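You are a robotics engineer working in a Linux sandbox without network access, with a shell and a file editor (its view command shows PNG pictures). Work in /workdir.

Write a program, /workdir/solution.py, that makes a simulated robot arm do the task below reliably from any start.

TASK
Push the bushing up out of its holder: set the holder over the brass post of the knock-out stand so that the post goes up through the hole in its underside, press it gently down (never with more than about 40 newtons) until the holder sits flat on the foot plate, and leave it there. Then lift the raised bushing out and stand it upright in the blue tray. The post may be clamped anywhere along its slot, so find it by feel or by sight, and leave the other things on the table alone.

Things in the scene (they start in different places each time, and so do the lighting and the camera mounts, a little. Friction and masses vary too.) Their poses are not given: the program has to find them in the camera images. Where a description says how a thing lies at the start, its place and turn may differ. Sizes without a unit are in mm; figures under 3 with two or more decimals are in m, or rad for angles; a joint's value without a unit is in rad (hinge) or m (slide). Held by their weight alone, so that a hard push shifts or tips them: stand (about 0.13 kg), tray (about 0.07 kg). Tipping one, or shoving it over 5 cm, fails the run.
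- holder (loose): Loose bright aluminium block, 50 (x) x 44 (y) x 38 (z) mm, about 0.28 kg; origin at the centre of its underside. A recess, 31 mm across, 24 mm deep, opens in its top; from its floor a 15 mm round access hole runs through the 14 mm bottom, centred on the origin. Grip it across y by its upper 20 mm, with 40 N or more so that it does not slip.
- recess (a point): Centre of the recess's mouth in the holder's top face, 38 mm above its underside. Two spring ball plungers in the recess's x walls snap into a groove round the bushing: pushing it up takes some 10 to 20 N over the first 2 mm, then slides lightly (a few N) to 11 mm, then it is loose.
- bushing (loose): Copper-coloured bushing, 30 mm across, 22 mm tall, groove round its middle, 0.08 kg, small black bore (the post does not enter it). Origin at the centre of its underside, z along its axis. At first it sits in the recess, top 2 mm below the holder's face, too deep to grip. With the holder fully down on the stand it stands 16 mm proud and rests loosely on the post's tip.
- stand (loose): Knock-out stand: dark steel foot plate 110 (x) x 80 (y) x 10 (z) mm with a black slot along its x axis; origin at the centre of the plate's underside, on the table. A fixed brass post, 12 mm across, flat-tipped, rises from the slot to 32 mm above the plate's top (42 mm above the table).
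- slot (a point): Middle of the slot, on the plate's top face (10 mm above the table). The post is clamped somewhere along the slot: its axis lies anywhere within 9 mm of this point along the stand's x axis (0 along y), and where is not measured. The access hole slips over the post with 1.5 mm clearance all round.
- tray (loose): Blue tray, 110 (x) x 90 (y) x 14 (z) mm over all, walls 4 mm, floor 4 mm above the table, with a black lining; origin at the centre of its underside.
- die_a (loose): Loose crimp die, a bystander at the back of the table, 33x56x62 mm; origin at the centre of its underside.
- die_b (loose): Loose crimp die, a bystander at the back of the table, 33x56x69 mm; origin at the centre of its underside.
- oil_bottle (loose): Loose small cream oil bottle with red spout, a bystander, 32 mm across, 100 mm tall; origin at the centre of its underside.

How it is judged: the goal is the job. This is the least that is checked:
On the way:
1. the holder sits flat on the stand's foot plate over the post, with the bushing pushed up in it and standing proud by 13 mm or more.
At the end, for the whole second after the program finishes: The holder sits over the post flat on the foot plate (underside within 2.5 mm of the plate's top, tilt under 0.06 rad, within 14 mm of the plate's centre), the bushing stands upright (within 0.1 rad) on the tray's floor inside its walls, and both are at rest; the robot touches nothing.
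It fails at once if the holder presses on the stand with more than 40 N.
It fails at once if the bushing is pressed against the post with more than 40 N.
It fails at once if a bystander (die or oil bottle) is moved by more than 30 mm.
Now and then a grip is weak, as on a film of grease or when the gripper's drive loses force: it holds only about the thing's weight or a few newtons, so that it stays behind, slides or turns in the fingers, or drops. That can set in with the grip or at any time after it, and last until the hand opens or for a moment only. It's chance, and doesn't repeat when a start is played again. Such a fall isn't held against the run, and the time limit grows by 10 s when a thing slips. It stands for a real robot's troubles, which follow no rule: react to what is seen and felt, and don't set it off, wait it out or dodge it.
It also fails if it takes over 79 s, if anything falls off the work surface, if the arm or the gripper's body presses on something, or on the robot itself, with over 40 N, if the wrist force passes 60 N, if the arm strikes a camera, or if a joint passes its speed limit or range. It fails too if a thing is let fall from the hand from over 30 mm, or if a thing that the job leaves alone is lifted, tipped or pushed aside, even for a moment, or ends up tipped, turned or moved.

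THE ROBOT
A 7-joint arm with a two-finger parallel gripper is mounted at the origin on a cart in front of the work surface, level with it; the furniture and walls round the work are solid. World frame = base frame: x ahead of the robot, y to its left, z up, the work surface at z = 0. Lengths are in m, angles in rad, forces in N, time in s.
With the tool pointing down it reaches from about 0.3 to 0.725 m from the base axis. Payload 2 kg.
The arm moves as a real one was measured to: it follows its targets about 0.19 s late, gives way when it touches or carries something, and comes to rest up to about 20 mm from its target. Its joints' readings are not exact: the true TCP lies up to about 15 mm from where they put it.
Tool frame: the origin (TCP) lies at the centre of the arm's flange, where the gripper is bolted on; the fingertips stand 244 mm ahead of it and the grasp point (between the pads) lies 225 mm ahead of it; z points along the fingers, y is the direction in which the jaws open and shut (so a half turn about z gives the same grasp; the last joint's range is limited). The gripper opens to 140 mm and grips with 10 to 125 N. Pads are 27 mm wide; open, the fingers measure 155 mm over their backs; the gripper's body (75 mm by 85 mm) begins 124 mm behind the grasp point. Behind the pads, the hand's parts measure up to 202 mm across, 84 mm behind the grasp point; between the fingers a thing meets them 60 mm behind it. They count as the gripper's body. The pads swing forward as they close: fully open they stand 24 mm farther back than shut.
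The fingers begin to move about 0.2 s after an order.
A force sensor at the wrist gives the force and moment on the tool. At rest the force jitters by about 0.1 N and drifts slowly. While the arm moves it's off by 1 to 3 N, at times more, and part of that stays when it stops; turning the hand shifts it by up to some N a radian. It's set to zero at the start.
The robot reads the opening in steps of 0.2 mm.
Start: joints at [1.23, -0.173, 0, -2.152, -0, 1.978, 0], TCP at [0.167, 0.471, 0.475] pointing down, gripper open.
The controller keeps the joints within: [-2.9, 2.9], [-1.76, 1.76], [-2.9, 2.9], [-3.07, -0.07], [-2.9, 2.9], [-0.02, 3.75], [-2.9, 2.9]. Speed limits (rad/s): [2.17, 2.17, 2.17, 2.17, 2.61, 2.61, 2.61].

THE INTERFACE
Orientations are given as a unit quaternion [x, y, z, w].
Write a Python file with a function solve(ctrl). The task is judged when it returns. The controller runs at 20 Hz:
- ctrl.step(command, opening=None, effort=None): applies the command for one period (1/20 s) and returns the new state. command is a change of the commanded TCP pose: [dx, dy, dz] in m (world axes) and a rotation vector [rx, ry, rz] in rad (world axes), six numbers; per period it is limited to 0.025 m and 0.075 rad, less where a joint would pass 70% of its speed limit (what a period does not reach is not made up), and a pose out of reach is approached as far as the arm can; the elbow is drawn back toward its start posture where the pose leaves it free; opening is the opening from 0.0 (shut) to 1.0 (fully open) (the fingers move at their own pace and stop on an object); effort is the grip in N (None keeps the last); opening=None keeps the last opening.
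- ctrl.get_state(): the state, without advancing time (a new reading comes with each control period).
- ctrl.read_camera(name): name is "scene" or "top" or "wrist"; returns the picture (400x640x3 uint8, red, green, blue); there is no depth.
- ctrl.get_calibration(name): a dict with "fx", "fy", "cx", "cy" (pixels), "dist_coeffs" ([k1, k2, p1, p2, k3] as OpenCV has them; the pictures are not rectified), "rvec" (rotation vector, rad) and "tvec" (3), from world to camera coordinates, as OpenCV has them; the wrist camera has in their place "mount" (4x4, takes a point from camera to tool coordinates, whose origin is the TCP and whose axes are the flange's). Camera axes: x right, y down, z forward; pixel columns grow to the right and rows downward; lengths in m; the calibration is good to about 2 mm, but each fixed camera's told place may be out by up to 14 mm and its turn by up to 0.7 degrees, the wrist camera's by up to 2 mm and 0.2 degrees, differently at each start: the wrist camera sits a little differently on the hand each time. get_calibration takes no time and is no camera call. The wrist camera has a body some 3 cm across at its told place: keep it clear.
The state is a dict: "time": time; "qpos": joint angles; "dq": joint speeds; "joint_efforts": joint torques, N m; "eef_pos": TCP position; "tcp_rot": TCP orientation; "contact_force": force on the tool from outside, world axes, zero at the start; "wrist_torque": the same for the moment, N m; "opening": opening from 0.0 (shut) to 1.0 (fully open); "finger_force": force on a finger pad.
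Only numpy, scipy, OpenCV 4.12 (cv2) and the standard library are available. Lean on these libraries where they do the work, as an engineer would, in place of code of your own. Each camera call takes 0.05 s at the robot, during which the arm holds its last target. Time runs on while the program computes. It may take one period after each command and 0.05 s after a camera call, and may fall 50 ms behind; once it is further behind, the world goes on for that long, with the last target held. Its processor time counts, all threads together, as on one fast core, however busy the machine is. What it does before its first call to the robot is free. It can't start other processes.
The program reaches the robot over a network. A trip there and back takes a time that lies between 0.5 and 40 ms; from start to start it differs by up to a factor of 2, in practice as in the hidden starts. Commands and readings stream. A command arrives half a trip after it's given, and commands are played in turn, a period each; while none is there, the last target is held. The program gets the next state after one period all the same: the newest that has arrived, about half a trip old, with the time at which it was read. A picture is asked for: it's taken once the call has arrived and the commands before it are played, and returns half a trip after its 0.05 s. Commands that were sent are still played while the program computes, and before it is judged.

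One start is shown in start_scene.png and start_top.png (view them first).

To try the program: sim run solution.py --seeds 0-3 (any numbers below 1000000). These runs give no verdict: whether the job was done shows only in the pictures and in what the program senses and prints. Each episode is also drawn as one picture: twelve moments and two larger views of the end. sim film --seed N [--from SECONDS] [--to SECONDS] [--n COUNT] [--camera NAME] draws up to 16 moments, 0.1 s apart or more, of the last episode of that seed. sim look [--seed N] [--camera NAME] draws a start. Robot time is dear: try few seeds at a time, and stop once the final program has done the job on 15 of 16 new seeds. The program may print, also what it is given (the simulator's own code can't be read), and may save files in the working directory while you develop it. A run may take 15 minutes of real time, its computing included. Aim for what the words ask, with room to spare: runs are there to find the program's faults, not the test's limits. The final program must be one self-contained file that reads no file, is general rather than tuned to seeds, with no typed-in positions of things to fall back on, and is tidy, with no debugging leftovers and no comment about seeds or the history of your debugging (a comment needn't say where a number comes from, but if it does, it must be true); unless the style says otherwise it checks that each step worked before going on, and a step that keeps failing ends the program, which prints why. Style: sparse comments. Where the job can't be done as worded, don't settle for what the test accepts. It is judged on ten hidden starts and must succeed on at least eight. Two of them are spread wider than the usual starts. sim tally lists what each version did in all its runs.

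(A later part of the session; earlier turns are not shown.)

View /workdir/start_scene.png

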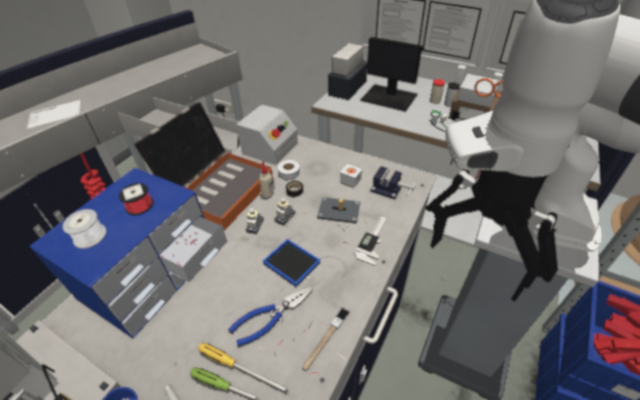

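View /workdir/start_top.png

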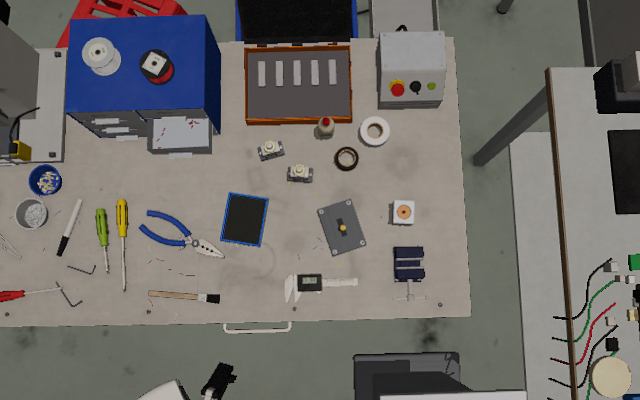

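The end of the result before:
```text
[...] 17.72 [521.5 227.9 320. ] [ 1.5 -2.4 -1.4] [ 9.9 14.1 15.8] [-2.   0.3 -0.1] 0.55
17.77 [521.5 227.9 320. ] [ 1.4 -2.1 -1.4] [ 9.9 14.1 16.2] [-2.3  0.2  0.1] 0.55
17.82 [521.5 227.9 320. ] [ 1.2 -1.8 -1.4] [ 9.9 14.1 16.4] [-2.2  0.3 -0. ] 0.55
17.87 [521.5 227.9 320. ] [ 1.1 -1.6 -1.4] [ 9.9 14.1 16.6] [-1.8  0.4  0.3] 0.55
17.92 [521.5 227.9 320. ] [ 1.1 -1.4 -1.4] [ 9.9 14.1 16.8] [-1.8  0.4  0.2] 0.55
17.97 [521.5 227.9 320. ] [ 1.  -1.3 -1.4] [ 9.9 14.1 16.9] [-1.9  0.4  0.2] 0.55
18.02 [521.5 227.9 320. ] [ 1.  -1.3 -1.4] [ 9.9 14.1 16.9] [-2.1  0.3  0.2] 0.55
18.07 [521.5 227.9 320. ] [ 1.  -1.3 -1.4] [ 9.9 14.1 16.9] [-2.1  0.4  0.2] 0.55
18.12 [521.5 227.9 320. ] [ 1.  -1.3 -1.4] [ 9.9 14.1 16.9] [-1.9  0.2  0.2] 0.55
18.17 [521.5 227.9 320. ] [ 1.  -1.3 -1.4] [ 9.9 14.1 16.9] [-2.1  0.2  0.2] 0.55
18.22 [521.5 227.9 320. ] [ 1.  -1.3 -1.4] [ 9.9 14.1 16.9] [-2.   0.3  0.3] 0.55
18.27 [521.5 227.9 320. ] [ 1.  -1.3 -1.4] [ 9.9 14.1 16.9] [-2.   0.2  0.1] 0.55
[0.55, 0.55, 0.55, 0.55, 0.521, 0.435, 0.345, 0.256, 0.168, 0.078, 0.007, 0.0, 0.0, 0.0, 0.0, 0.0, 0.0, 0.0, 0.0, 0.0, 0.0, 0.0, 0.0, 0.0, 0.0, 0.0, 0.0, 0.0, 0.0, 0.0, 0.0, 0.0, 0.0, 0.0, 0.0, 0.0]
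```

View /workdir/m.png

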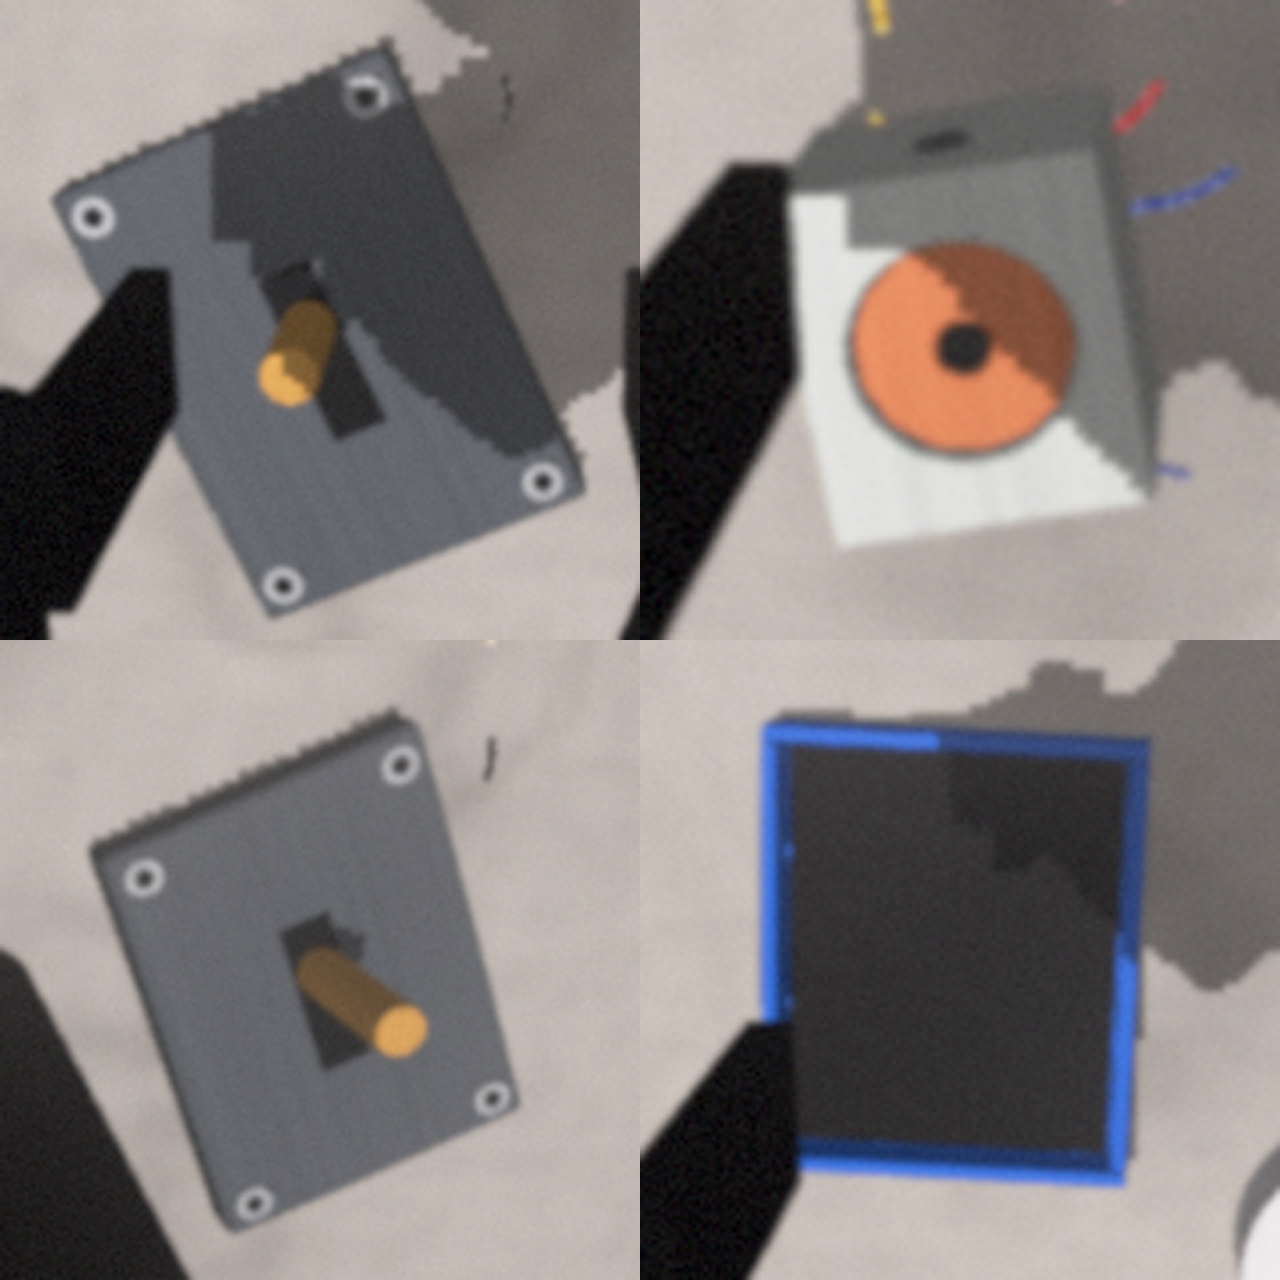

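```bash
cd /workdir; cat > kin.py <<'E'
import numpy as np
from scipy.spatial.transform import Rotation as R
DH=[(0,.333,0),(0,0,-np.pi/2),(0,.316,np.pi/2),(.0825,0,np.pi/2),(-.0825,.384,-np.pi/2),(0,0,np.pi/2),(.088,.107,np.pi/2)]
def fk(q):
    T=np.eye(4);Z=[];O=[]
    for (a,d,al),t in zip(DH,q):
        ca,sa,c,s=np.cos(al),np.sin(al),np.cos(t),np.sin(t)
        T=T@np.array([[c,-s,0,a],[s*ca,c*ca,-sa,-d*sa],[s*sa,c*sa,ca,d*ca],[0,0,0,1]])
        Z.append(T[:3,2]);O.append(T[:3,3])
    Z=np.array(Z);O=np.array(O)
    return T,np.vstack([np.cross(Z,T[:3,3]-O).T,Z.T])
E
python3 -c "
import pickle,cv2,numpy as np
from kin import *
cal,top,log,shots=pickle.load(open('d/p1.pkl','rb'))
np.set_printoptions(suppress=True,precision=2,linewidth=220)
s=log[200][0];T,J=fk(s['qpos']);print((T[:3,3]-s['eef_pos'])*1000,(R.from_matrix(T[:3,:3]).inv()*R.from_quat(s['tcp_rot'])).as_rotvec())
q0=log[255][0]['qpos'];t0=log[255][0]['joint_efforts']
print(q0)
for s,p,q in log[225:400:2]:
  T,J=fk(s['qpos'])
  e=np.r_[p-s['eef_pos'],(R.from_quat(q)*R.from_quat(s['tcp_rot']).inv()).as_rotvec()]
  print('%.2f'%s['time'],np.round((s['qpos']-q0)*1000,1),np.round(np.linalg.pinv(J)@e*1000,1),s['joint_efforts']-t0)
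"
```

```text
[-0.    0.   -0.03] [ 0. -0.  0.]
[ 0.38  0.2   0.03 -2.12  0.02  2.3   0.38]
11.68 [ -12.2  -84.5   12.2  102.1    0.4 -189.9    0. ] [  5.  -13.2  -1.  -42.3 -20.2  45.3  31.2] [-0.05  0.71 -0.16  0.61  0.02 -0.03  0.04]
11.78 [ -12.1  -84.5   12.    95.1    0.4 -180.8    0. ] [  5.2   0.2  -0.9 -51.2 -20.6  65.5  31.3] [-0.02  1.99 -0.16  0.24  0.06 -0.05  0.03]
11.88 [ -11.6  -84.4   11.2   80.     0.4 -162.6    0. ] [  5.5  17.1  -0.9 -53.8 -21.2  82.   31.4] [ 0.03  3.39 -0.13  0.2   0.04 -0.04  0.03]
11.97 [ -10.7  -80.5   10.2   59.5    0.4 -135.7    0. ] [  5.9  32.1  -1.1 -48.8 -21.9  89.6  31.8] [-0.    3.91 -0.14  0.19  0.01 -0.02  0.05]
12.07 [  -9.6  -68.8    9.2   38.9    0.4 -102.5    0. ] [  6.3  38.6  -1.7 -39.  -22.5  85.3  32.3] [ 0.01  3.13 -0.16  0.31 -0.06  0.    0.02]
12.18 [ -8.4 -50.6   8.1  21.4   0.4 -67.8   0. ] [  6.9  34.5  -2.5 -26.8 -23.   69.9  32.9] [-0.01  1.74 -0.13  0.56 -0.1   0.07  0.05]
12.28 [ -7.2 -30.3   7.    9.    0.2 -37.4   0. ] [  7.4  21.7  -3.3 -15.7 -23.1  48.4  33.3] [ 0.01  0.27 -0.03  0.74 -0.03  0.12  0.04]
12.38 [ -6.2 -13.3   6.    2.2   0.  -15.9   0. ] [  7.9   6.4  -3.9  -8.6 -22.8  28.3  33.5] [ 0.   -0.59  0.04  0.67 -0.07  0.14  0.  ]
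12.47 [-5.2 -2.9  5.   0.   0.  -5.   0. ] [  8.1  -3.8  -4.3  -6.3 -22.6  17.4  33.5] [ 0.04 -0.75  0.05  0.41 -0.09  0.07  0.02]
12.57 [-4.3  0.   4.2 -0.  -0.  -1.8  0. ] [  8.2  -6.8  -4.4  -6.3 -22.4  14.2  33.4] [ 0.04 -0.06 -0.01  0.02 -0.03  0.04  0.02]
12.68 [-3.5  0.   3.5  0.  -0.  -0.7  0. ] [  8.1  -6.8  -4.4  -6.3 -22.3  13.1  33.3] [ 0.01  0.01  0.   -0.02 -0.02  0.02  0.04]
12.78 [-2.7  0.   2.8  0.  -0.  -0.2  0. ] [  8.   -6.8  -4.4  -6.3 -22.1  12.6  33.2] [ 0.01  0.02  0.01 -0.04 -0.03 -0.    0.03]
12.88 [-2.   0.   2.   0.  -0.  -0.1  0. ] [  7.9  -6.8  -4.4  -6.3 -21.9  12.4  33.1] [-0.01  0.01 -0.02 -0.01 -0.04  0.    0.01]
12.97 [-1.3  0.   1.3 -0.   0.  -0.   0. ] [  7.9  -6.8  -4.4  -6.2 -21.7  12.4  32.9] [ 0.01 -0.04 -0.    0.01 -0.02 -0.01  0.03]
13.07 [-0.6  0.   0.7 -0.   0.   0.   0. ] [  7.9  -6.8  -4.4  -6.3 -21.6  12.4  32.8] [ 0.02  0.02 -0.02 -0.02 -0.01  0.02  0.06]
13.18 [0. 0. 0. 0. 0. 0. 0.] [  7.8  -6.8  -4.3  -6.3 -21.4  12.4  32.7] [0. 0. 0. 0. 0. 0. 0.]
13.28 [ 0.6  0.  -0.6 -0.  -0.   0.   0. ] [  7.8  -6.8  -4.3  -6.3 -21.3  12.4  32.6] [ 0.01  0.01 -0.04 -0.02 -0.01  0.01  0.01]
13.38 [ 1.2  0.  -1.2  0.  -0.   0.  -0. ] [  7.8  -6.8  -4.2  -6.3 -21.1  12.4  32.5] [-0.   -0.    0.01 -0.   -0.02  0.01 -0.01]
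13.56 [ 2.2  0.  -2.2  0.   0.   0.   0. ] [  7.5  -5.8  -4.3  -4.8 -20.9  11.9  32.1] [-0.01 -0.02 -0.04 -0.01 -0.    0.01  0.02]
13.66 [ 2.5  0.  -2.5 -0.   0.   0.   0. ] [  7.1  -3.   -4.6  -0.8 -20.8  10.7  31.2] [-0.02  0.04 -0.07  0.05  0.02 -0.02  0.02]
13.76 [ 2.8  0.  -3.1  0.  -0.   0.2  0. ] [  7.   -2.   -4.6   0.7 -20.7  10.1  30.9] [-0.05  0.13 -0.08  0.29  0.    0.   -0.03]
13.86 [ 3.   0.  -3.8  0.  -0.   0.4  0. ] [  7.2  -2.   -4.3   0.7 -20.6   9.8  30.8] [ 0.02  0.15 -0.03  0.36  0.02 -0.02 -0.06]
13.96 [ 3.1  0.  -4.4  0.  -0.   0.6  0. ] [  7.4  -2.   -4.1   0.7 -20.5   9.7  30.7] [ 0.07  0.12 -0.01  0.38  0.03 -0.01 -0.04]
14.06 [ 3.4  0.  -4.9 -0.  -0.   0.6  0. ] [  7.5  -2.   -4.    0.7 -20.4   9.7  30.7] [ 0.03  0.14 -0.03  0.4  -0.02 -0.02 -0.03]
14.16 [ 3.9  0.  -5.3  0.  -0.   0.6  0. ] [  7.5  -2.   -4.    0.7 -20.3   9.6  30.6] [-0.    0.15 -0.04  0.35  0.04 -0.03 -0.03]
14.26 [ 4.3  0.  -5.7 -0.   0.   0.6  0. ] [  7.4  -2.   -4.    0.7 -20.2   9.6  30.5] [ 0.02  0.13 -0.06  0.35  0.02  0.02 -0.02]
14.36 [ 4.8  0.  -6.1 -0.  -0.   0.6  0. ] [  7.3  -2.   -4.    0.7 -20.1   9.6  30.4] [-0.02  0.14 -0.09  0.38  0.04 -0.02 -0.03]
14.53 [ 5.4  0.  -6.8  0.  -0.   0.6 -0. ] [  7.1  -1.   -4.1   2.1 -19.9   9.2  30. ] [-0.01  0.13 -0.1   0.37  0.06 -0.   -0.02]
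14.63 [ 5.7  0.  -7.   0.   0.   0.7  0. ] [  6.7   1.8  -4.4   6.2 -19.9   7.9  29.2] [-0.01  0.21 -0.12  0.44  0.05  0.01 -0.04]
14.73 [ 5.8  0.  -7.4 -0.   0.   0.8  0. ] [  6.6   2.9  -4.4   7.6 -19.8   7.3  28.9] [-0.05  0.24 -0.14  0.65  0.03 -0.   -0.07]
14.83 [ 5.8  0.  -8.   0.   0.   1.1  0. ] [  6.9   2.9  -4.1   7.6 -19.8   7.1  28.8] [-0.01  0.3  -0.07  0.76  0.04  0.02 -0.04]
14.93 [ 5.9  0.  -8.5 -0.   0.   1.2  0. ] [  7.1   2.9  -3.9   7.6 -19.7   7.   28.8] [ 0.04  0.28 -0.    0.76  0.04  0.03 -0.08]
15.03 [ 6.   0.  -8.8 -0.   0.   1.2 -0. ] [  7.1   2.9  -3.8   7.6 -19.6   6.9  28.8] [ 0.02  0.28 -0.07  0.75  0.04 -0.01 -0.08]
15.13 [ 6.3  0.  -9.1  0.   0.   1.2  0. ] [  7.1   2.9  -3.8   7.6 -19.6   6.9  28.7] [ 0.    0.27 -0.08  0.73  0.06  0.01 -0.05]
15.23 [ 6.6  0.  -9.3  0.   0.   1.2  0. ] [  7.1   2.9  -3.8   7.6 -19.5   6.9  28.6] [-0.04  0.28 -0.09  0.76  0.06  0.   -0.06]
15.33 [ 6.9  0.  -9.6  0.   0.   1.2 -0. ] [  7.    2.9  -3.8   7.6 -19.4   6.9  28.6] [-0.    0.29 -0.07  0.76  0.08  0.03 -0.04]
15.52 [  7.4   0.  -10.    0.   -0.    1.3  -0. ] [  6.6   4.9  -4.   10.5 -19.3   6.   28. ] [-0.    0.29 -0.08  0.76  0.08 -0.01 -0.08]
15.62 [  7.5   0.  -10.2   0.   -0.    1.3   0. ] [  5.7  10.6  -4.6  18.6 -19.3   3.5  26.3] [-0.04  0.34 -0.14  0.93  0.05 -0.01 -0.09]
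15.72 [  7.5   0.  -10.7   0.   -0.    1.6   0. ] [  5.6  12.6  -4.7  21.5 -19.2   2.3  25.7] [-0.13  0.5  -0.2   1.34  0.06 -0.   -0.15]
15.82 [  7.5   0.  -11.6   0.5  -0.    1.8  -0. ] [  6.   12.6  -4.1  21.  -19.1   2.2  25.7] [-0.08  0.71 -0.04  1.35  0.07  0.01 -0.16]
15.92 [  7.5   0.  -12.4   1.2  -0.    1.7   0. ] [  6.4  12.6  -3.7  20.3 -18.9   2.2  25.6] [-0.02  0.72 -0.01  1.27  0.08 -0.04 -0.13]
16.02 [  7.5   0.  -12.7   1.7   0.    1.7   0. ] [  6.5  12.6  -3.6  19.9 -18.9   2.2  25.6] [-0.01  0.73 -0.06  1.31  0.05 -0.04 -0.14]
16.12 [  7.5  -0.  -12.7   1.7  -0.    1.7   0. ] [  6.5  12.6  -3.6  19.8 -18.9   2.2  25.5] [-0.02  0.75 -0.09  1.3   0.06 -0.04 -0.12]
16.22 [  7.5   0.  -12.7   1.7   0.    1.7   0. ] [  6.5  12.6  -3.6  19.8 -18.9   2.2  25.5] [-0.01  0.73 -0.11  1.35  0.09 -0.04 -0.14]
16.32 [  7.5   0.  -12.7   1.7  -0.    1.7   0. ] [  6.5  12.6  -3.6  19.8 -18.9   2.2  25.5] [ 0.01  0.71 -0.1   1.29  0.07 -0.04 -0.11]
16.49 [  7.5   0.  -12.7   1.7   0.    1.7   0. ] [  7.2   8.5  -3.1  14.  -18.9   4.   26.7] [-0.01  0.73 -0.09  1.33  0.09 -0.05 -0.11]
16.59 [  7.6   0.  -12.7   1.7  -0.    1.7   0. ] [  9.1  -2.8  -1.9  -2.2 -18.9   8.9  29.8] [ 0.13  0.6  -0.01  0.96  0.08 -0.03 -0.13]
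16.69 [  8.4   0.  -12.7   1.7  -0.    1.7   0. ] [  9.3  -6.9  -1.8  -8.  -18.8  10.6  30.9] [ 0.23  0.29  0.19  0.04  0.1  -0.13 -0.08]
16.79 [ 10.4   0.  -12.7   1.7   0.    1.7   0. ] [  8.3  -6.8  -2.7  -8.  -18.6  10.6  30.7] [-0.02  0.18 -0.03 -0.27  0.09 -0.16  0.02]
16.89 [ 12.1   0.  -12.7   1.7  -0.    1.7   0. ] [  7.4  -6.8  -3.6  -7.9 -18.4  10.6  30.6] [-0.2   0.19 -0.14 -0.29  0.13 -0.17  0.02]
16.99 [ 12.9   0.  -12.7   1.7   0.    1.7   0. ] [  7.   -6.8  -3.9  -7.9 -18.3  10.6  30.5] [-0.17  0.21 -0.14 -0.3   0.12 -0.12  0.  ]
17.09 [ 12.9   0.  -12.7   1.7   0.    1.7   0. ] [  6.9  -6.8  -3.9  -7.9 -18.3  10.6  30.5] [-0.07  0.18 -0.1  -0.31  0.11 -0.14 -0.02]
17.19 [ 12.9   0.  -12.8   1.7   0.    1.7   0. ] [  7.   -6.8  -3.9  -7.9 -18.3  10.6  30.5] [-0.03  0.2  -0.1  -0.29  0.13 -0.12 -0.02]
17.29 [ 12.9   0.  -12.8   1.7  -0.    1.7   0. ] [  7.   -6.8  -3.9  -8.  -18.3  10.6  30.5] [-0.06  0.21 -0.14 -0.31  0.13 -0.14  0.01]
17.47 [ 12.9   0.  -12.9   1.7  -0.    1.7   0. ] [  7.4  -6.4  -3.6  -7.3 -18.3  10.4  31.2] [-0.03  0.19 -0.08 -0.29  0.13 -0.17  0.  ]
17.57 [ 12.9   0.  -12.9   1.7  -0.    1.7   0. ] [  8.6  -5.2  -2.9  -5.6 -18.5   9.9  33.3] [ 0.05  0.21 -0.05 -0.26  0.14 -0.16  0.03]
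17.67 [ 13.3   0.  -12.9   1.7  -0.    1.7   0. ] [  8.8  -4.7  -2.8  -5.  -18.5   9.7  33.9] [ 0.13  0.23  0.13 -0.16  0.13 -0.16  0.07]
17.77 [ 14.3  -0.  -12.9   1.7   0.    1.7   0.3] [  8.3  -4.7  -3.3  -5.  -18.4   9.7  33.6] [-0.01  0.26 -0.03 -0.14  0.17 -0.13  0.05]
17.87 [ 15.4   0.  -12.9   1.7   0.    1.7   0.8] [  7.7  -4.7  -3.7  -4.9 -18.3   9.7  33. ] [-0.08  0.25 -0.09 -0.13  0.14 -0.11  0.01]
17.97 [ 15.9   0.  -12.9   1.7   0.    1.7   1.1] [  7.4  -4.7  -3.9  -4.9 -18.3   9.7  32.6] [-0.08  0.26 -0.12 -0.13  0.14 -0.12  0.05]
18.07 [ 16.    0.  -12.9   1.7   0.    1.7   1.1] [  7.3  -4.7  -4.   -4.9 -18.3   9.7  32.6] [-0.05  0.27 -0.09 -0.12  0.13 -0.12  0.05]
18.17 [ 15.9   0.  -12.9   1.7   0.    1.7   1.1] [  7.3  -4.7  -4.   -4.9 -18.3   9.7  32.6] [-0.03  0.23 -0.14 -0.1   0.13 -0.15  0.04]
18.27 [ 15.9   0.  -12.9   1.7  -0.    1.7   1.1] [  7.3  -4.7  -3.9  -4.9 -18.3   9.7  32.6] [-0.02  0.26 -0.09 -0.14  0.13 -0.12  0.03]
18.44 [ 16.    0.  -13.    1.7   0.    1.7   1.1] [  7.8  -4.3  -3.7  -4.3 -18.3   9.5  33.3] [ 0.01  0.29 -0.1  -0.12  0.14 -0.13  0.03]
18.54 [ 16.    0.  -13.    1.7   0.    1.7   1.1] [  9.   -3.1  -3.   -2.6 -18.5   9.1  35.3] [ 0.05  0.26  0.   -0.07  0.14 -0.16  0.06]
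18.64 [ 16.4   0.  -13.    1.7  -0.    1.7   1.7] [  9.1  -2.6  -2.9  -1.9 -18.5   8.9  35.5] [ 0.14  0.29  0.07  0.03  0.14 -0.13  0.06]
18.74 [ 17.6   0.  -13.    1.7   0.    1.7   2.9] [  8.4  -2.6  -3.3  -1.9 -18.5   8.8  34.3] [ 0.    0.31 -0.03  0.06  0.11 -0.11  0.07]
18.84 [ 18.7   0.  -13.    1.7   0.    1.7   3.8] [  7.7  -2.6  -3.8  -1.9 -18.3   8.8  33.2] [-0.12  0.35 -0.16  0.05  0.12 -0.1   0.05]
18.94 [ 19.3   0.  -13.    1.7  -0.    1.7   4.3] [  7.3  -2.6  -4.   -1.9 -18.3   8.8  32.7] [-0.15  0.32 -0.14  0.05  0.16 -0.13  0.02]
19.04 [ 19.3   0.  -13.    1.7   0.    1.7   4.3] [  7.3  -2.6  -4.   -1.9 -18.3   8.8  32.7] [-0.05  0.31 -0.13  0.03  0.11 -0.12  0.04]
19.14 [ 19.3   0.  -13.    1.7   0.    1.7   4.3] [  7.3  -2.6  -4.   -1.9 -18.3   8.8  32.7] [-0.05  0.34 -0.1   0.05  0.15 -0.1   0.06]
19.24 [ 19.3   0.  -13.1   1.7   0.    1.7   4.3] [  7.4  -2.6  -3.9  -1.9 -18.3   8.8  32.7] [-0.02  0.29 -0.12  0.06  0.15 -0.13  0.04]
19.42 [ 19.3   0.  -13.2   1.7   0.    1.7   4.3] [  8.2  -1.7  -3.4  -0.6 -18.4   8.5  34.1] [ 0.    0.28 -0.09  0.06  0.18 -0.1   0.07]
19.52 [ 19.4   0.  -13.2   1.7  -0.    1.7   4.4] [ 10.5   0.7  -2.    2.8 -18.8   7.5  38.1] [ 0.17  0.33  0.06  0.1   0.14 -0.13  0.07]
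19.62 [ 20.4   0.  -13.2   1.7  -0.    1.7   5.6] [ 10.8   1.7  -1.8   4.1 -18.8   7.1  38.3] [ 0.32  0.42  0.29  0.33  0.16 -0.09  0.07]
19.72 [ 22.8   0.  -13.2   1.7  -0.    1.7   8. ] [  9.3   1.7  -2.7   4.2 -18.6   7.   35.7] [-0.03  0.43  0.07  0.37  0.14 -0.1   0.05]
19.82 [ 25.    0.  -13.2   1.7   0.    1.7  10. ] [  7.9   1.7  -3.6   4.2 -18.4   7.   33.5] [-0.25  0.44 -0.17  0.41  0.16 -0.1   0.06]
19.92 [ 26.1   0.  -13.2   1.7   0.    1.7  10.8] [  7.2   1.7  -4.1   4.2 -18.3   7.   32.6] [-0.22  0.41 -0.13  0.41  0.13 -0.09  0.03]
20.02 [ 26.1   0.  -13.2   1.7   0.    1.7  10.9] [  7.2   1.7  -4.1   4.2 -18.3   7.   32.6] [-0.13  0.42 -0.1   0.41  0.13 -0.1   0.03]
20.12 [ 26.1   0.  -13.2   1.7  -0.    1.7  10.9] [  7.2   1.7  -4.1   4.2 -18.3   7.   32.5] [-0.13  0.45 -0.1   0.4   0.14 -0.1   0.05]
20.22 [ 26.1   0.  -13.2   1.7   0.    1.7  10.9] [  7.2   1.7  -4.1   4.2 -18.3   7.   32.5] [-0.12  0.44 -0.11  0.39  0.12 -0.08  0.04]
20.40 [ 26.1   0.  -13.2   1.7   0.    1.7  10.9] [  5.5  -0.1  -5.1   1.7 -18.    7.7  29.6] [-0.09  0.41 -0.1   0.43  0.14 -0.06  0.02]
20.50 [ 26.1   0.  -13.4   1.7  -0.    1.7  10.9] [  0.9  -5.1  -7.8  -5.4 -17.2   9.6  21.6] [-0.38  0.4  -0.33  0.28  0.11 -0.1  -0.02]
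20.60 [ 26.1   0.  -15.4   1.7   0.    1.7  10.9] [  0.2  -6.9  -7.8  -7.9 -16.6  10.4  18.5] [-0.89  0.24 -0.6  -0.15  0.13 -0.15 -0.17]
20.70 [ 26.1   0.  -19.6   1.7  -0.    1.7  10.9] [  2.2  -6.8  -5.7  -7.9 -16.1  10.4  18.1] [-0.57  0.2  -0.01 -0.24  0.09 -0.13 -0.28]
20.80 [ 26.1   0.  -23.    1.7   0.    1.7  10.9] [  3.8  -6.8  -3.9  -7.9 -15.7  10.4  17.8] [-0.41  0.16  0.24 -0.29  0.08 -0.13 -0.23]
20.90 [ 26.1   0.  -24.1   1.7  -0.    1.7  10.9] [  4.3  -6.8  -3.4  -7.9 -15.5  10.4  17.7] [-0.52  0.2   0.06 -0.24  0.09 -0.17 -0.26]
21.00 [ 26.1   0.  -24.1   1.7   0.    1.7  10.9] [  4.3  -6.8  -3.4  -7.9 -15.5  10.4  17.7] [-0.53  0.18 -0.01 -0.28  0.13 -0.15 -0.25]
```

```bash
cd /workdir; cat > probe_top.py <<'E'
import pickle,os
def solve(ctrl):
    pickle.dump((ctrl.get_calibration('top'),ctrl.read_camera('top')),open('d/top_%d.pkl'%len([f for f in os.listdir('d') if f.startswith('top_')]+[0]*0)+str(int(ctrl.get_calibration('top')['fx']*1e6)),'wb'))
E
sim run probe_top.py --seeds 0-23 | tail -3; ls d | wc -l
cat > an1.py <<'E'
import pickle,cv2,numpy as np
from scipy.spatial.transform import Rotation as R
from scipy.optimize import least_squares
cal,top,log,shots=pickle.load(open('d/p1.pkl','rb'))
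c=cal['wrist'];K=np.array([[c['fx'],0,c['cx']],[0,c['fy'],c['cy']],[0,0,1]])
tiles=[]
for i in (0,1,3,4):
    im,s=shots[i]
    T=np.eye(4);T[:3,:3]=R.from_quat(s['tcp_rot']).as_matrix();T[:3,3]=s['eef_pos'];W=np.linalg.inv(T@c['mount'])
    g=(np.arange(640)-320)*.00025
    X,Y=np.meshgrid(g+.56,g+.435)
    P=np.stack([X,Y,X*0+.01],-1).reshape(-1,3)
    uv=cv2.projectPoints(P,cv2.Rodrigues(W[:3,:3])[0],W[:3,3],K,c['dist_coeffs'])[0].reshape(640,640,2).astype('f4')
    tiles.append(cv2.remap(im,uv,None,cv2.INTER_CUBIC)[...,::-1])
cv2.imwrite('m.png',np.vstack([np.hstack(tiles[:2]),np.hstack(tiles[2:])]))
E
python3 an1.py
```

View /workdir/m.png

```text
seed 23: ran (1.37 s)
  peaks (forces smoothed over 0.04 s; joint_speed as a share of its limit): {'wrist_N': 0.04, 'joint_speed': 0.0}
24 run
25
```

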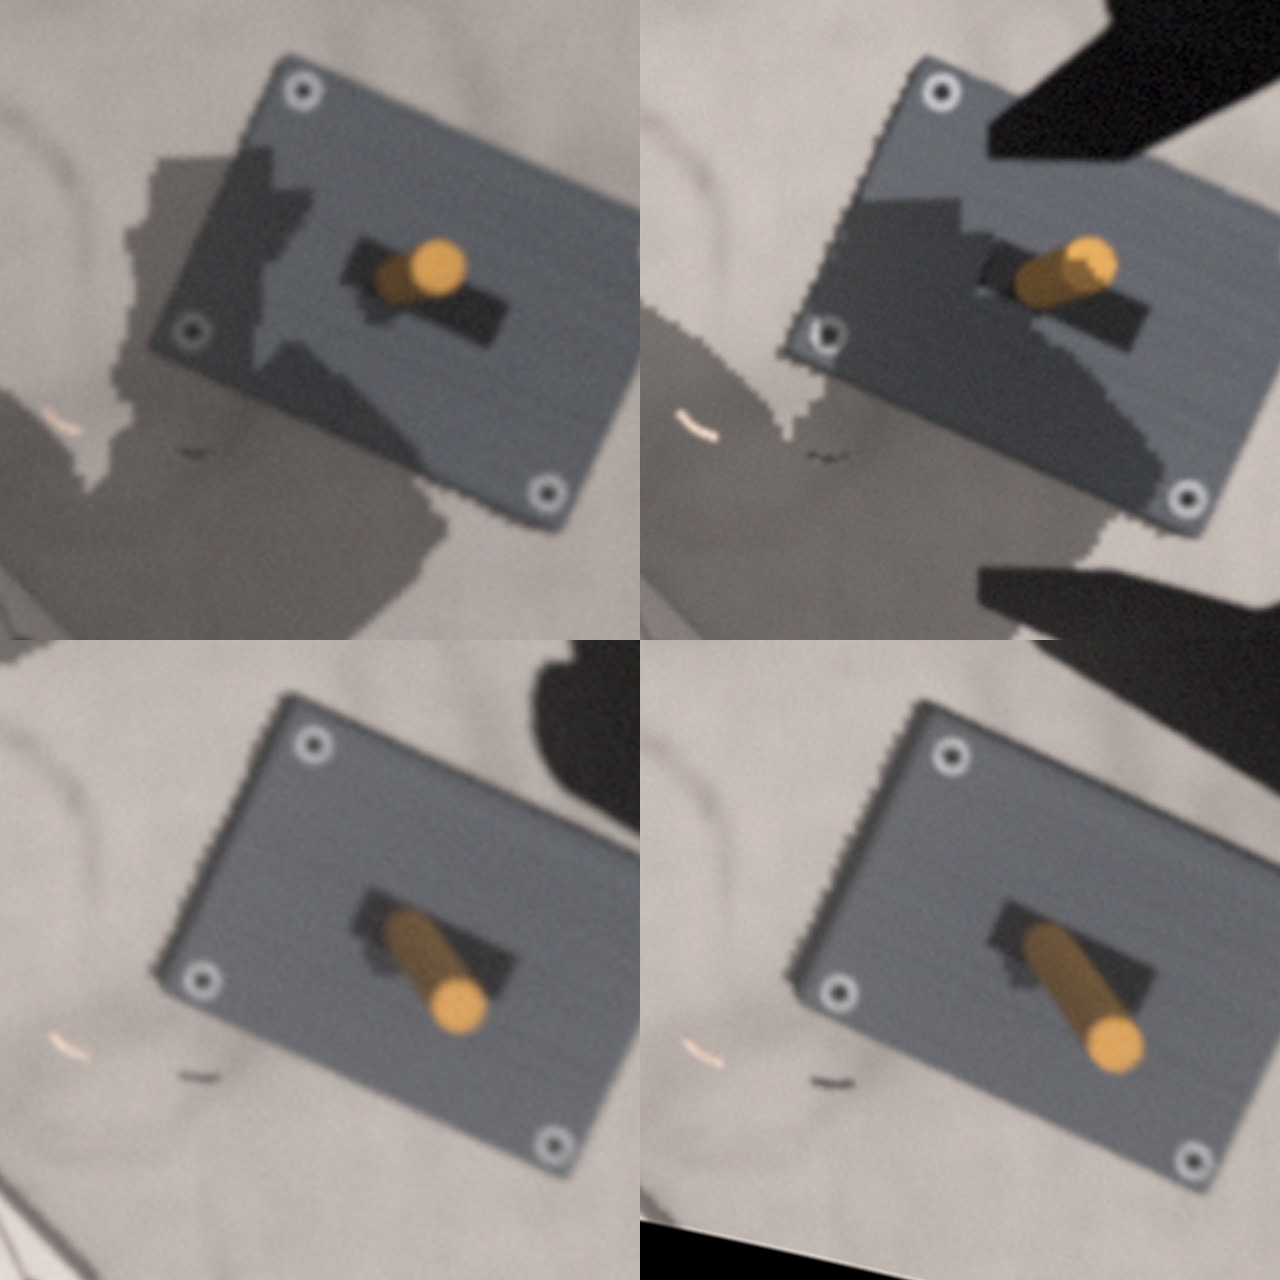

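```bash
cd /workdir; cat > an2.py <<'E'
import pickle,cv2,numpy as np
from scipy.spatial.transform import Rotation as R
from scipy.optimize import least_squares
from scipy.ndimage import map_coordinates, gaussian_filter1d
np.set_printoptions(suppress=True,precision=2,linewidth=220)
cal,top,log,shots=pickle.load(open('d/p1.pkl','rb'))
c=cal['wrist'];K=np.array([[c['fx'],0,c['cx']],[0,c['fy'],c['cy']],[0,0,1]])
def cam(s):
    T=np.eye(4);T[:3,:3]=R.from_quat(s['tcp_rot']).as_matrix();T[:3,3]=s['eef_pos'];return np.linalg.inv(T@c['mount'])
def proj(W,P): return cv2.projectPoints(P,cv2.Rodrigues(W[:3,:3])[0],W[:3,3],K,c['dist_coeffs'])[0][:,0]
def circ(cx,cy,z,r,n=24):
    a=np.arange(n)*2*np.pi/n;N=np.c_[np.cos(a),np.sin(a),0*a];return np.array([cx,cy,z])+r*N,N
def model(g,eye):
    sx,sy,ro,ri,off,zs,rp=g
    P=[];N=[];C=[]
    for a in (-1,1):
      for b in (-1,1):
        p,n=circ(a*sx,b*sy,zs,ro);P+=[p];N+=[n];C+=[0]*24
        p,n=circ(a*sx,b*sy,zs,ri,12);P+=[p];N+=[-n];C+=[0]*12
    p,n=circ(off,0,.042,rp,32);P+=[p];N+=[n];C+=[1]*32
    p,n=circ(off,0,.01,rp,32);k=n@eye>0.3*np.hypot(*eye[:2]);P+=[p[k]];N+=[n[k]];C+=[1]*k.sum()
    t=np.linspace(-.9,.9,20)
    for n,h,w in (([1,0,0],.055,.04),([-1,0,0],.055,.04),([0,1,0],.04,.055),([0,-1,0],.04,.055)):
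        n=np.array(n,float)
        if n@eye<h:
            P+=[n*h+np.outer(t*w,[-n[1],n[0],0])+[0,0,.01]];N+=[-np.tile(n,(20,1))];C+=[0]*20
    return np.vstack(P),np.vstack(N),np.array(C)
def place(x,P): return (R.from_rotvec([x[4],x[5],0])*R.from_euler('z',x[3])).apply(P)+x[:3]
def measure(ch,W,x,g,span):
    eye=R.from_euler('z',-x[3]).apply(np.linalg.inv(W)[:3,3]-x[:3])
    P,N,C=model(g,eye);u=proj(W,place(x,P));t=proj(W,place(x,P+1e-4*np.cross([0,0,1],N)))-u;n=np.c_[t[:,1],-t[:,0]];n/=np.linalg.norm(n,axis=1)[:,None]
    n*=np.sign(np.sum(n*(proj(W,place(x,P+1e-4*N))-u),1))[:,None]
    s=np.arange(-span-1,span+1.01,.25);q=u[:,None]+s[None,:,None]*n[:,None]
    pr=map_coordinates(ch,[np.repeat(C[:,None],len(s),1),q[...,1],q[...,0]],order=1)
    gr=-gaussian_filter1d(pr,2,order=1,axis=1)[:,4:-4]*4;k=gr.argmax(1);i=np.arange(len(k));ok=(k>0)&(k<gr.shape[1]-1)&(gr[i,k]>5);k=k.clip(1,gr.shape[1]-2)
    a,b,d=gr[i,k-1],gr[i,k],gr[i,k+1];o=s[4+k]+.125*(a-d)/(a-2*b+d-1e-9)
    return eye,u+o[:,None]*n,n,ok
g=np.array([.0475,.0325,.005,.002,-.007,.0105,.006])
xs=[];chs=[];Ws=[]
init={0:[.5865,.428],1:[.5865,.429],3:[.589,.4315],4:[.5885,.4335]}
idx=[0,1,3,4,5,6,7,8,9,10,11,12,13]
for i in idx:
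    im,s=shots[i];f=im.astype('f4');chs.append(np.stack([f.mean(2),f[...,0]-f[...,2]]));Ws.append(cam(s))
    x=np.array([*init.get(i,init[4]),0,.427,0,0]);
    x[:3]+=(np.linalg.inv(Ws[-1])[:3,3]-x[:3])*.02
    for span in (4,3,2,2):
        eye,m,n,ok=measure(chs[-1],Ws[-1],x,g,span);P=model(g,eye)[0]
        x[:4]=least_squares(lambda y:np.sum((proj(Ws[-1],place(np.r_[y,0,0],P))-m)*n,1)[ok],x[:4],loss='cauchy',f_scale=span/4,x_scale=[1,1,1,20]).x
    xs.append(x)
for it in range(2):
    M=[measure(ch,W,x,g,1.5) for ch,W,x in zip(chs,Ws,xs)]
    def res(v): return np.concatenate([np.sum((proj(W,place(v[7+6*j:13+6*j],model(v[:7],e)[0]))-m)*n,1)[ok] for j,(W,(e,m,n,ok)) in enumerate(zip(Ws,M))])
    r=least_squares(res,np.r_[g,np.ravel(xs)],loss='cauchy',f_scale=.3,x_scale='jac');g=r.x[:7];xs=list(r.x[7:].reshape(-1,6))
    print(g*1000,np.median(abs(r.fun)))
for i,x,m in zip(idx,xs,M): print(i,x*1000,m[3].mean())
E
python3 an2.py
```

```text
[48.16 32.84  4.76  1.73 -6.58 10.35  6.06] 0.09603606389612543
[48.2  32.88  4.79  1.75 -6.59 10.3   6.09] 0.09679048018954896
0 [585.5  428.12   3.12 430.84  -2.4  -29.99] 1.0
1 [584.35 429.33   4.78 432.97  -1.64 -28.07] 0.9737991266375546
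3 [588.75 431.29  -0.74 431.61  -8.87 -22.86] 0.9956140350877193
4 [587.39 433.31   1.37 433.25  -8.13 -22.83] 1.0
5 [587.39 433.36   1.32 433.84  -8.54 -23.31] 1.0
6 [587.45 433.49   1.18 433.66  -8.05 -23.45] 1.0
7 [587.45 433.58   1.1  433.67  -7.56 -23.13] 1.0
8 [587.35 433.34   1.4  433.74  -8.14 -22.47] 1.0
9 [587.28 433.19   1.67 433.77  -8.62 -22.35] 1.0
10 [587.31 433.23   1.59 434.11  -8.05 -22.67] 1.0
11 [587.37 433.33   1.56 433.47  -6.96 -22.97] 1.0
12 [587.36 433.45   1.35 434.04  -7.26 -22.66] 1.0
13 [587.34 433.44   1.39 434.01  -7.   -22.52] 1.0
```

```bash
cd /workdir; cat >> an2.py <<'E'
from kin import fk
for gg in ([.048,.033],[.048,.0328]):
  g[:2]=gg
  r=least_squares(lambda v:res(np.r_[g,v]),np.ravel(xs),loss='cauchy',f_scale=.3,x_scale='jac');print(r.cost,r.x.reshape(-1,6)[:5]*1000)
def res2(v):
    dm=np.eye(4);dm[:3,:3]=R.from_rotvec(v[7:10]).as_matrix();dm[:3,3]=v[10:13]
    out=[np.sum((proj(np.linalg.inv(fk(shots[i][1]['qpos']+v[:7])[0]@c['mount']@dm),place(np.r_[v[13:15],0,v[15],0,0],model(np.r_[v[16:18],g[2:]],e)[0]))-m)*n,1)[ok] for i,(e,m,n,ok) in zip(idx,M)]
    return np.concatenate(out+[v[:7]/.01*.3,v[7:10]/.002*.3,v[10:13]/.001*.3])
r=least_squares(res2,np.r_[np.zeros(13),.587,.43,.43,.048,.033],loss='cauchy',f_scale=.3,x_scale='jac');print(r.cost,r.x*1000,np.median(abs(r.fun)))
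E
python3 an2.py | tail -12
python3 -c "
import pickle,cv2,numpy as np,glob
t=[]
for f in sorted(glob.glob('d/top_*'),key=lambda f:int(f.split('_')[1].split('.')[0])):
    c,im=pickle.load(open(f,'rb'));K=np.array([[c['fx'],0,c['cx']],[0,c['fy'],c['cy']],[0,0,1]])
    Y,X=np.meshgrid(.62-np.arange(360)*.002,.8-np.arange(240)*.002)
    uv=cv2.projectPoints(np.stack([X,Y,X*0+.02],-1).reshape(-1,3),c['rvec'],c['tvec'],K,c['dist_coeffs'])[0].reshape(240,360,2).astype('f4')
    t.append(cv2.remap(im,uv,None,cv2.INTER_CUBIC)[...,::-1])
cv2.imwrite('m.png',np.vstack([np.hstack(t[i:i+4]) for i in range(0,24,4)]))"
```

View /workdir/m.png

```text
13 [587.34 433.44   1.39 434.01  -7.   -22.52] 1.0
36.42239721964421 [[585.35 428.21   3.57 431.07   1.21 -31.05]
 [584.16 429.45   5.2  433.44   1.85 -28.42]
 [588.75 431.23  -0.66 430.09  -9.94 -27.16]
 [587.38 433.24   1.45 431.74  -9.1  -26.86]
 [587.4  433.34   1.34 432.24  -8.88 -27.36]]
29.747648086071518 [[585.14 428.24   4.18 430.85  -1.62 -29.84]
 [583.99 429.45   5.63 432.86  -1.55 -27.91]
 [588.37 430.75   0.21 431.18  -9.31 -23.88]
 [587.03 432.78   2.09 432.75  -8.37 -24.23]
 [587.04 432.86   2.01 433.23  -8.47 -24.79]]
46.382869484301764 [  0.    25.41 -20.48   5.97  11.08  55.6    2.46  55.06  -0.67 -38.2    7.79   3.06  -8.86 592.07 438.63 440.93  48.12  32.81] 0.13000279663175882
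```

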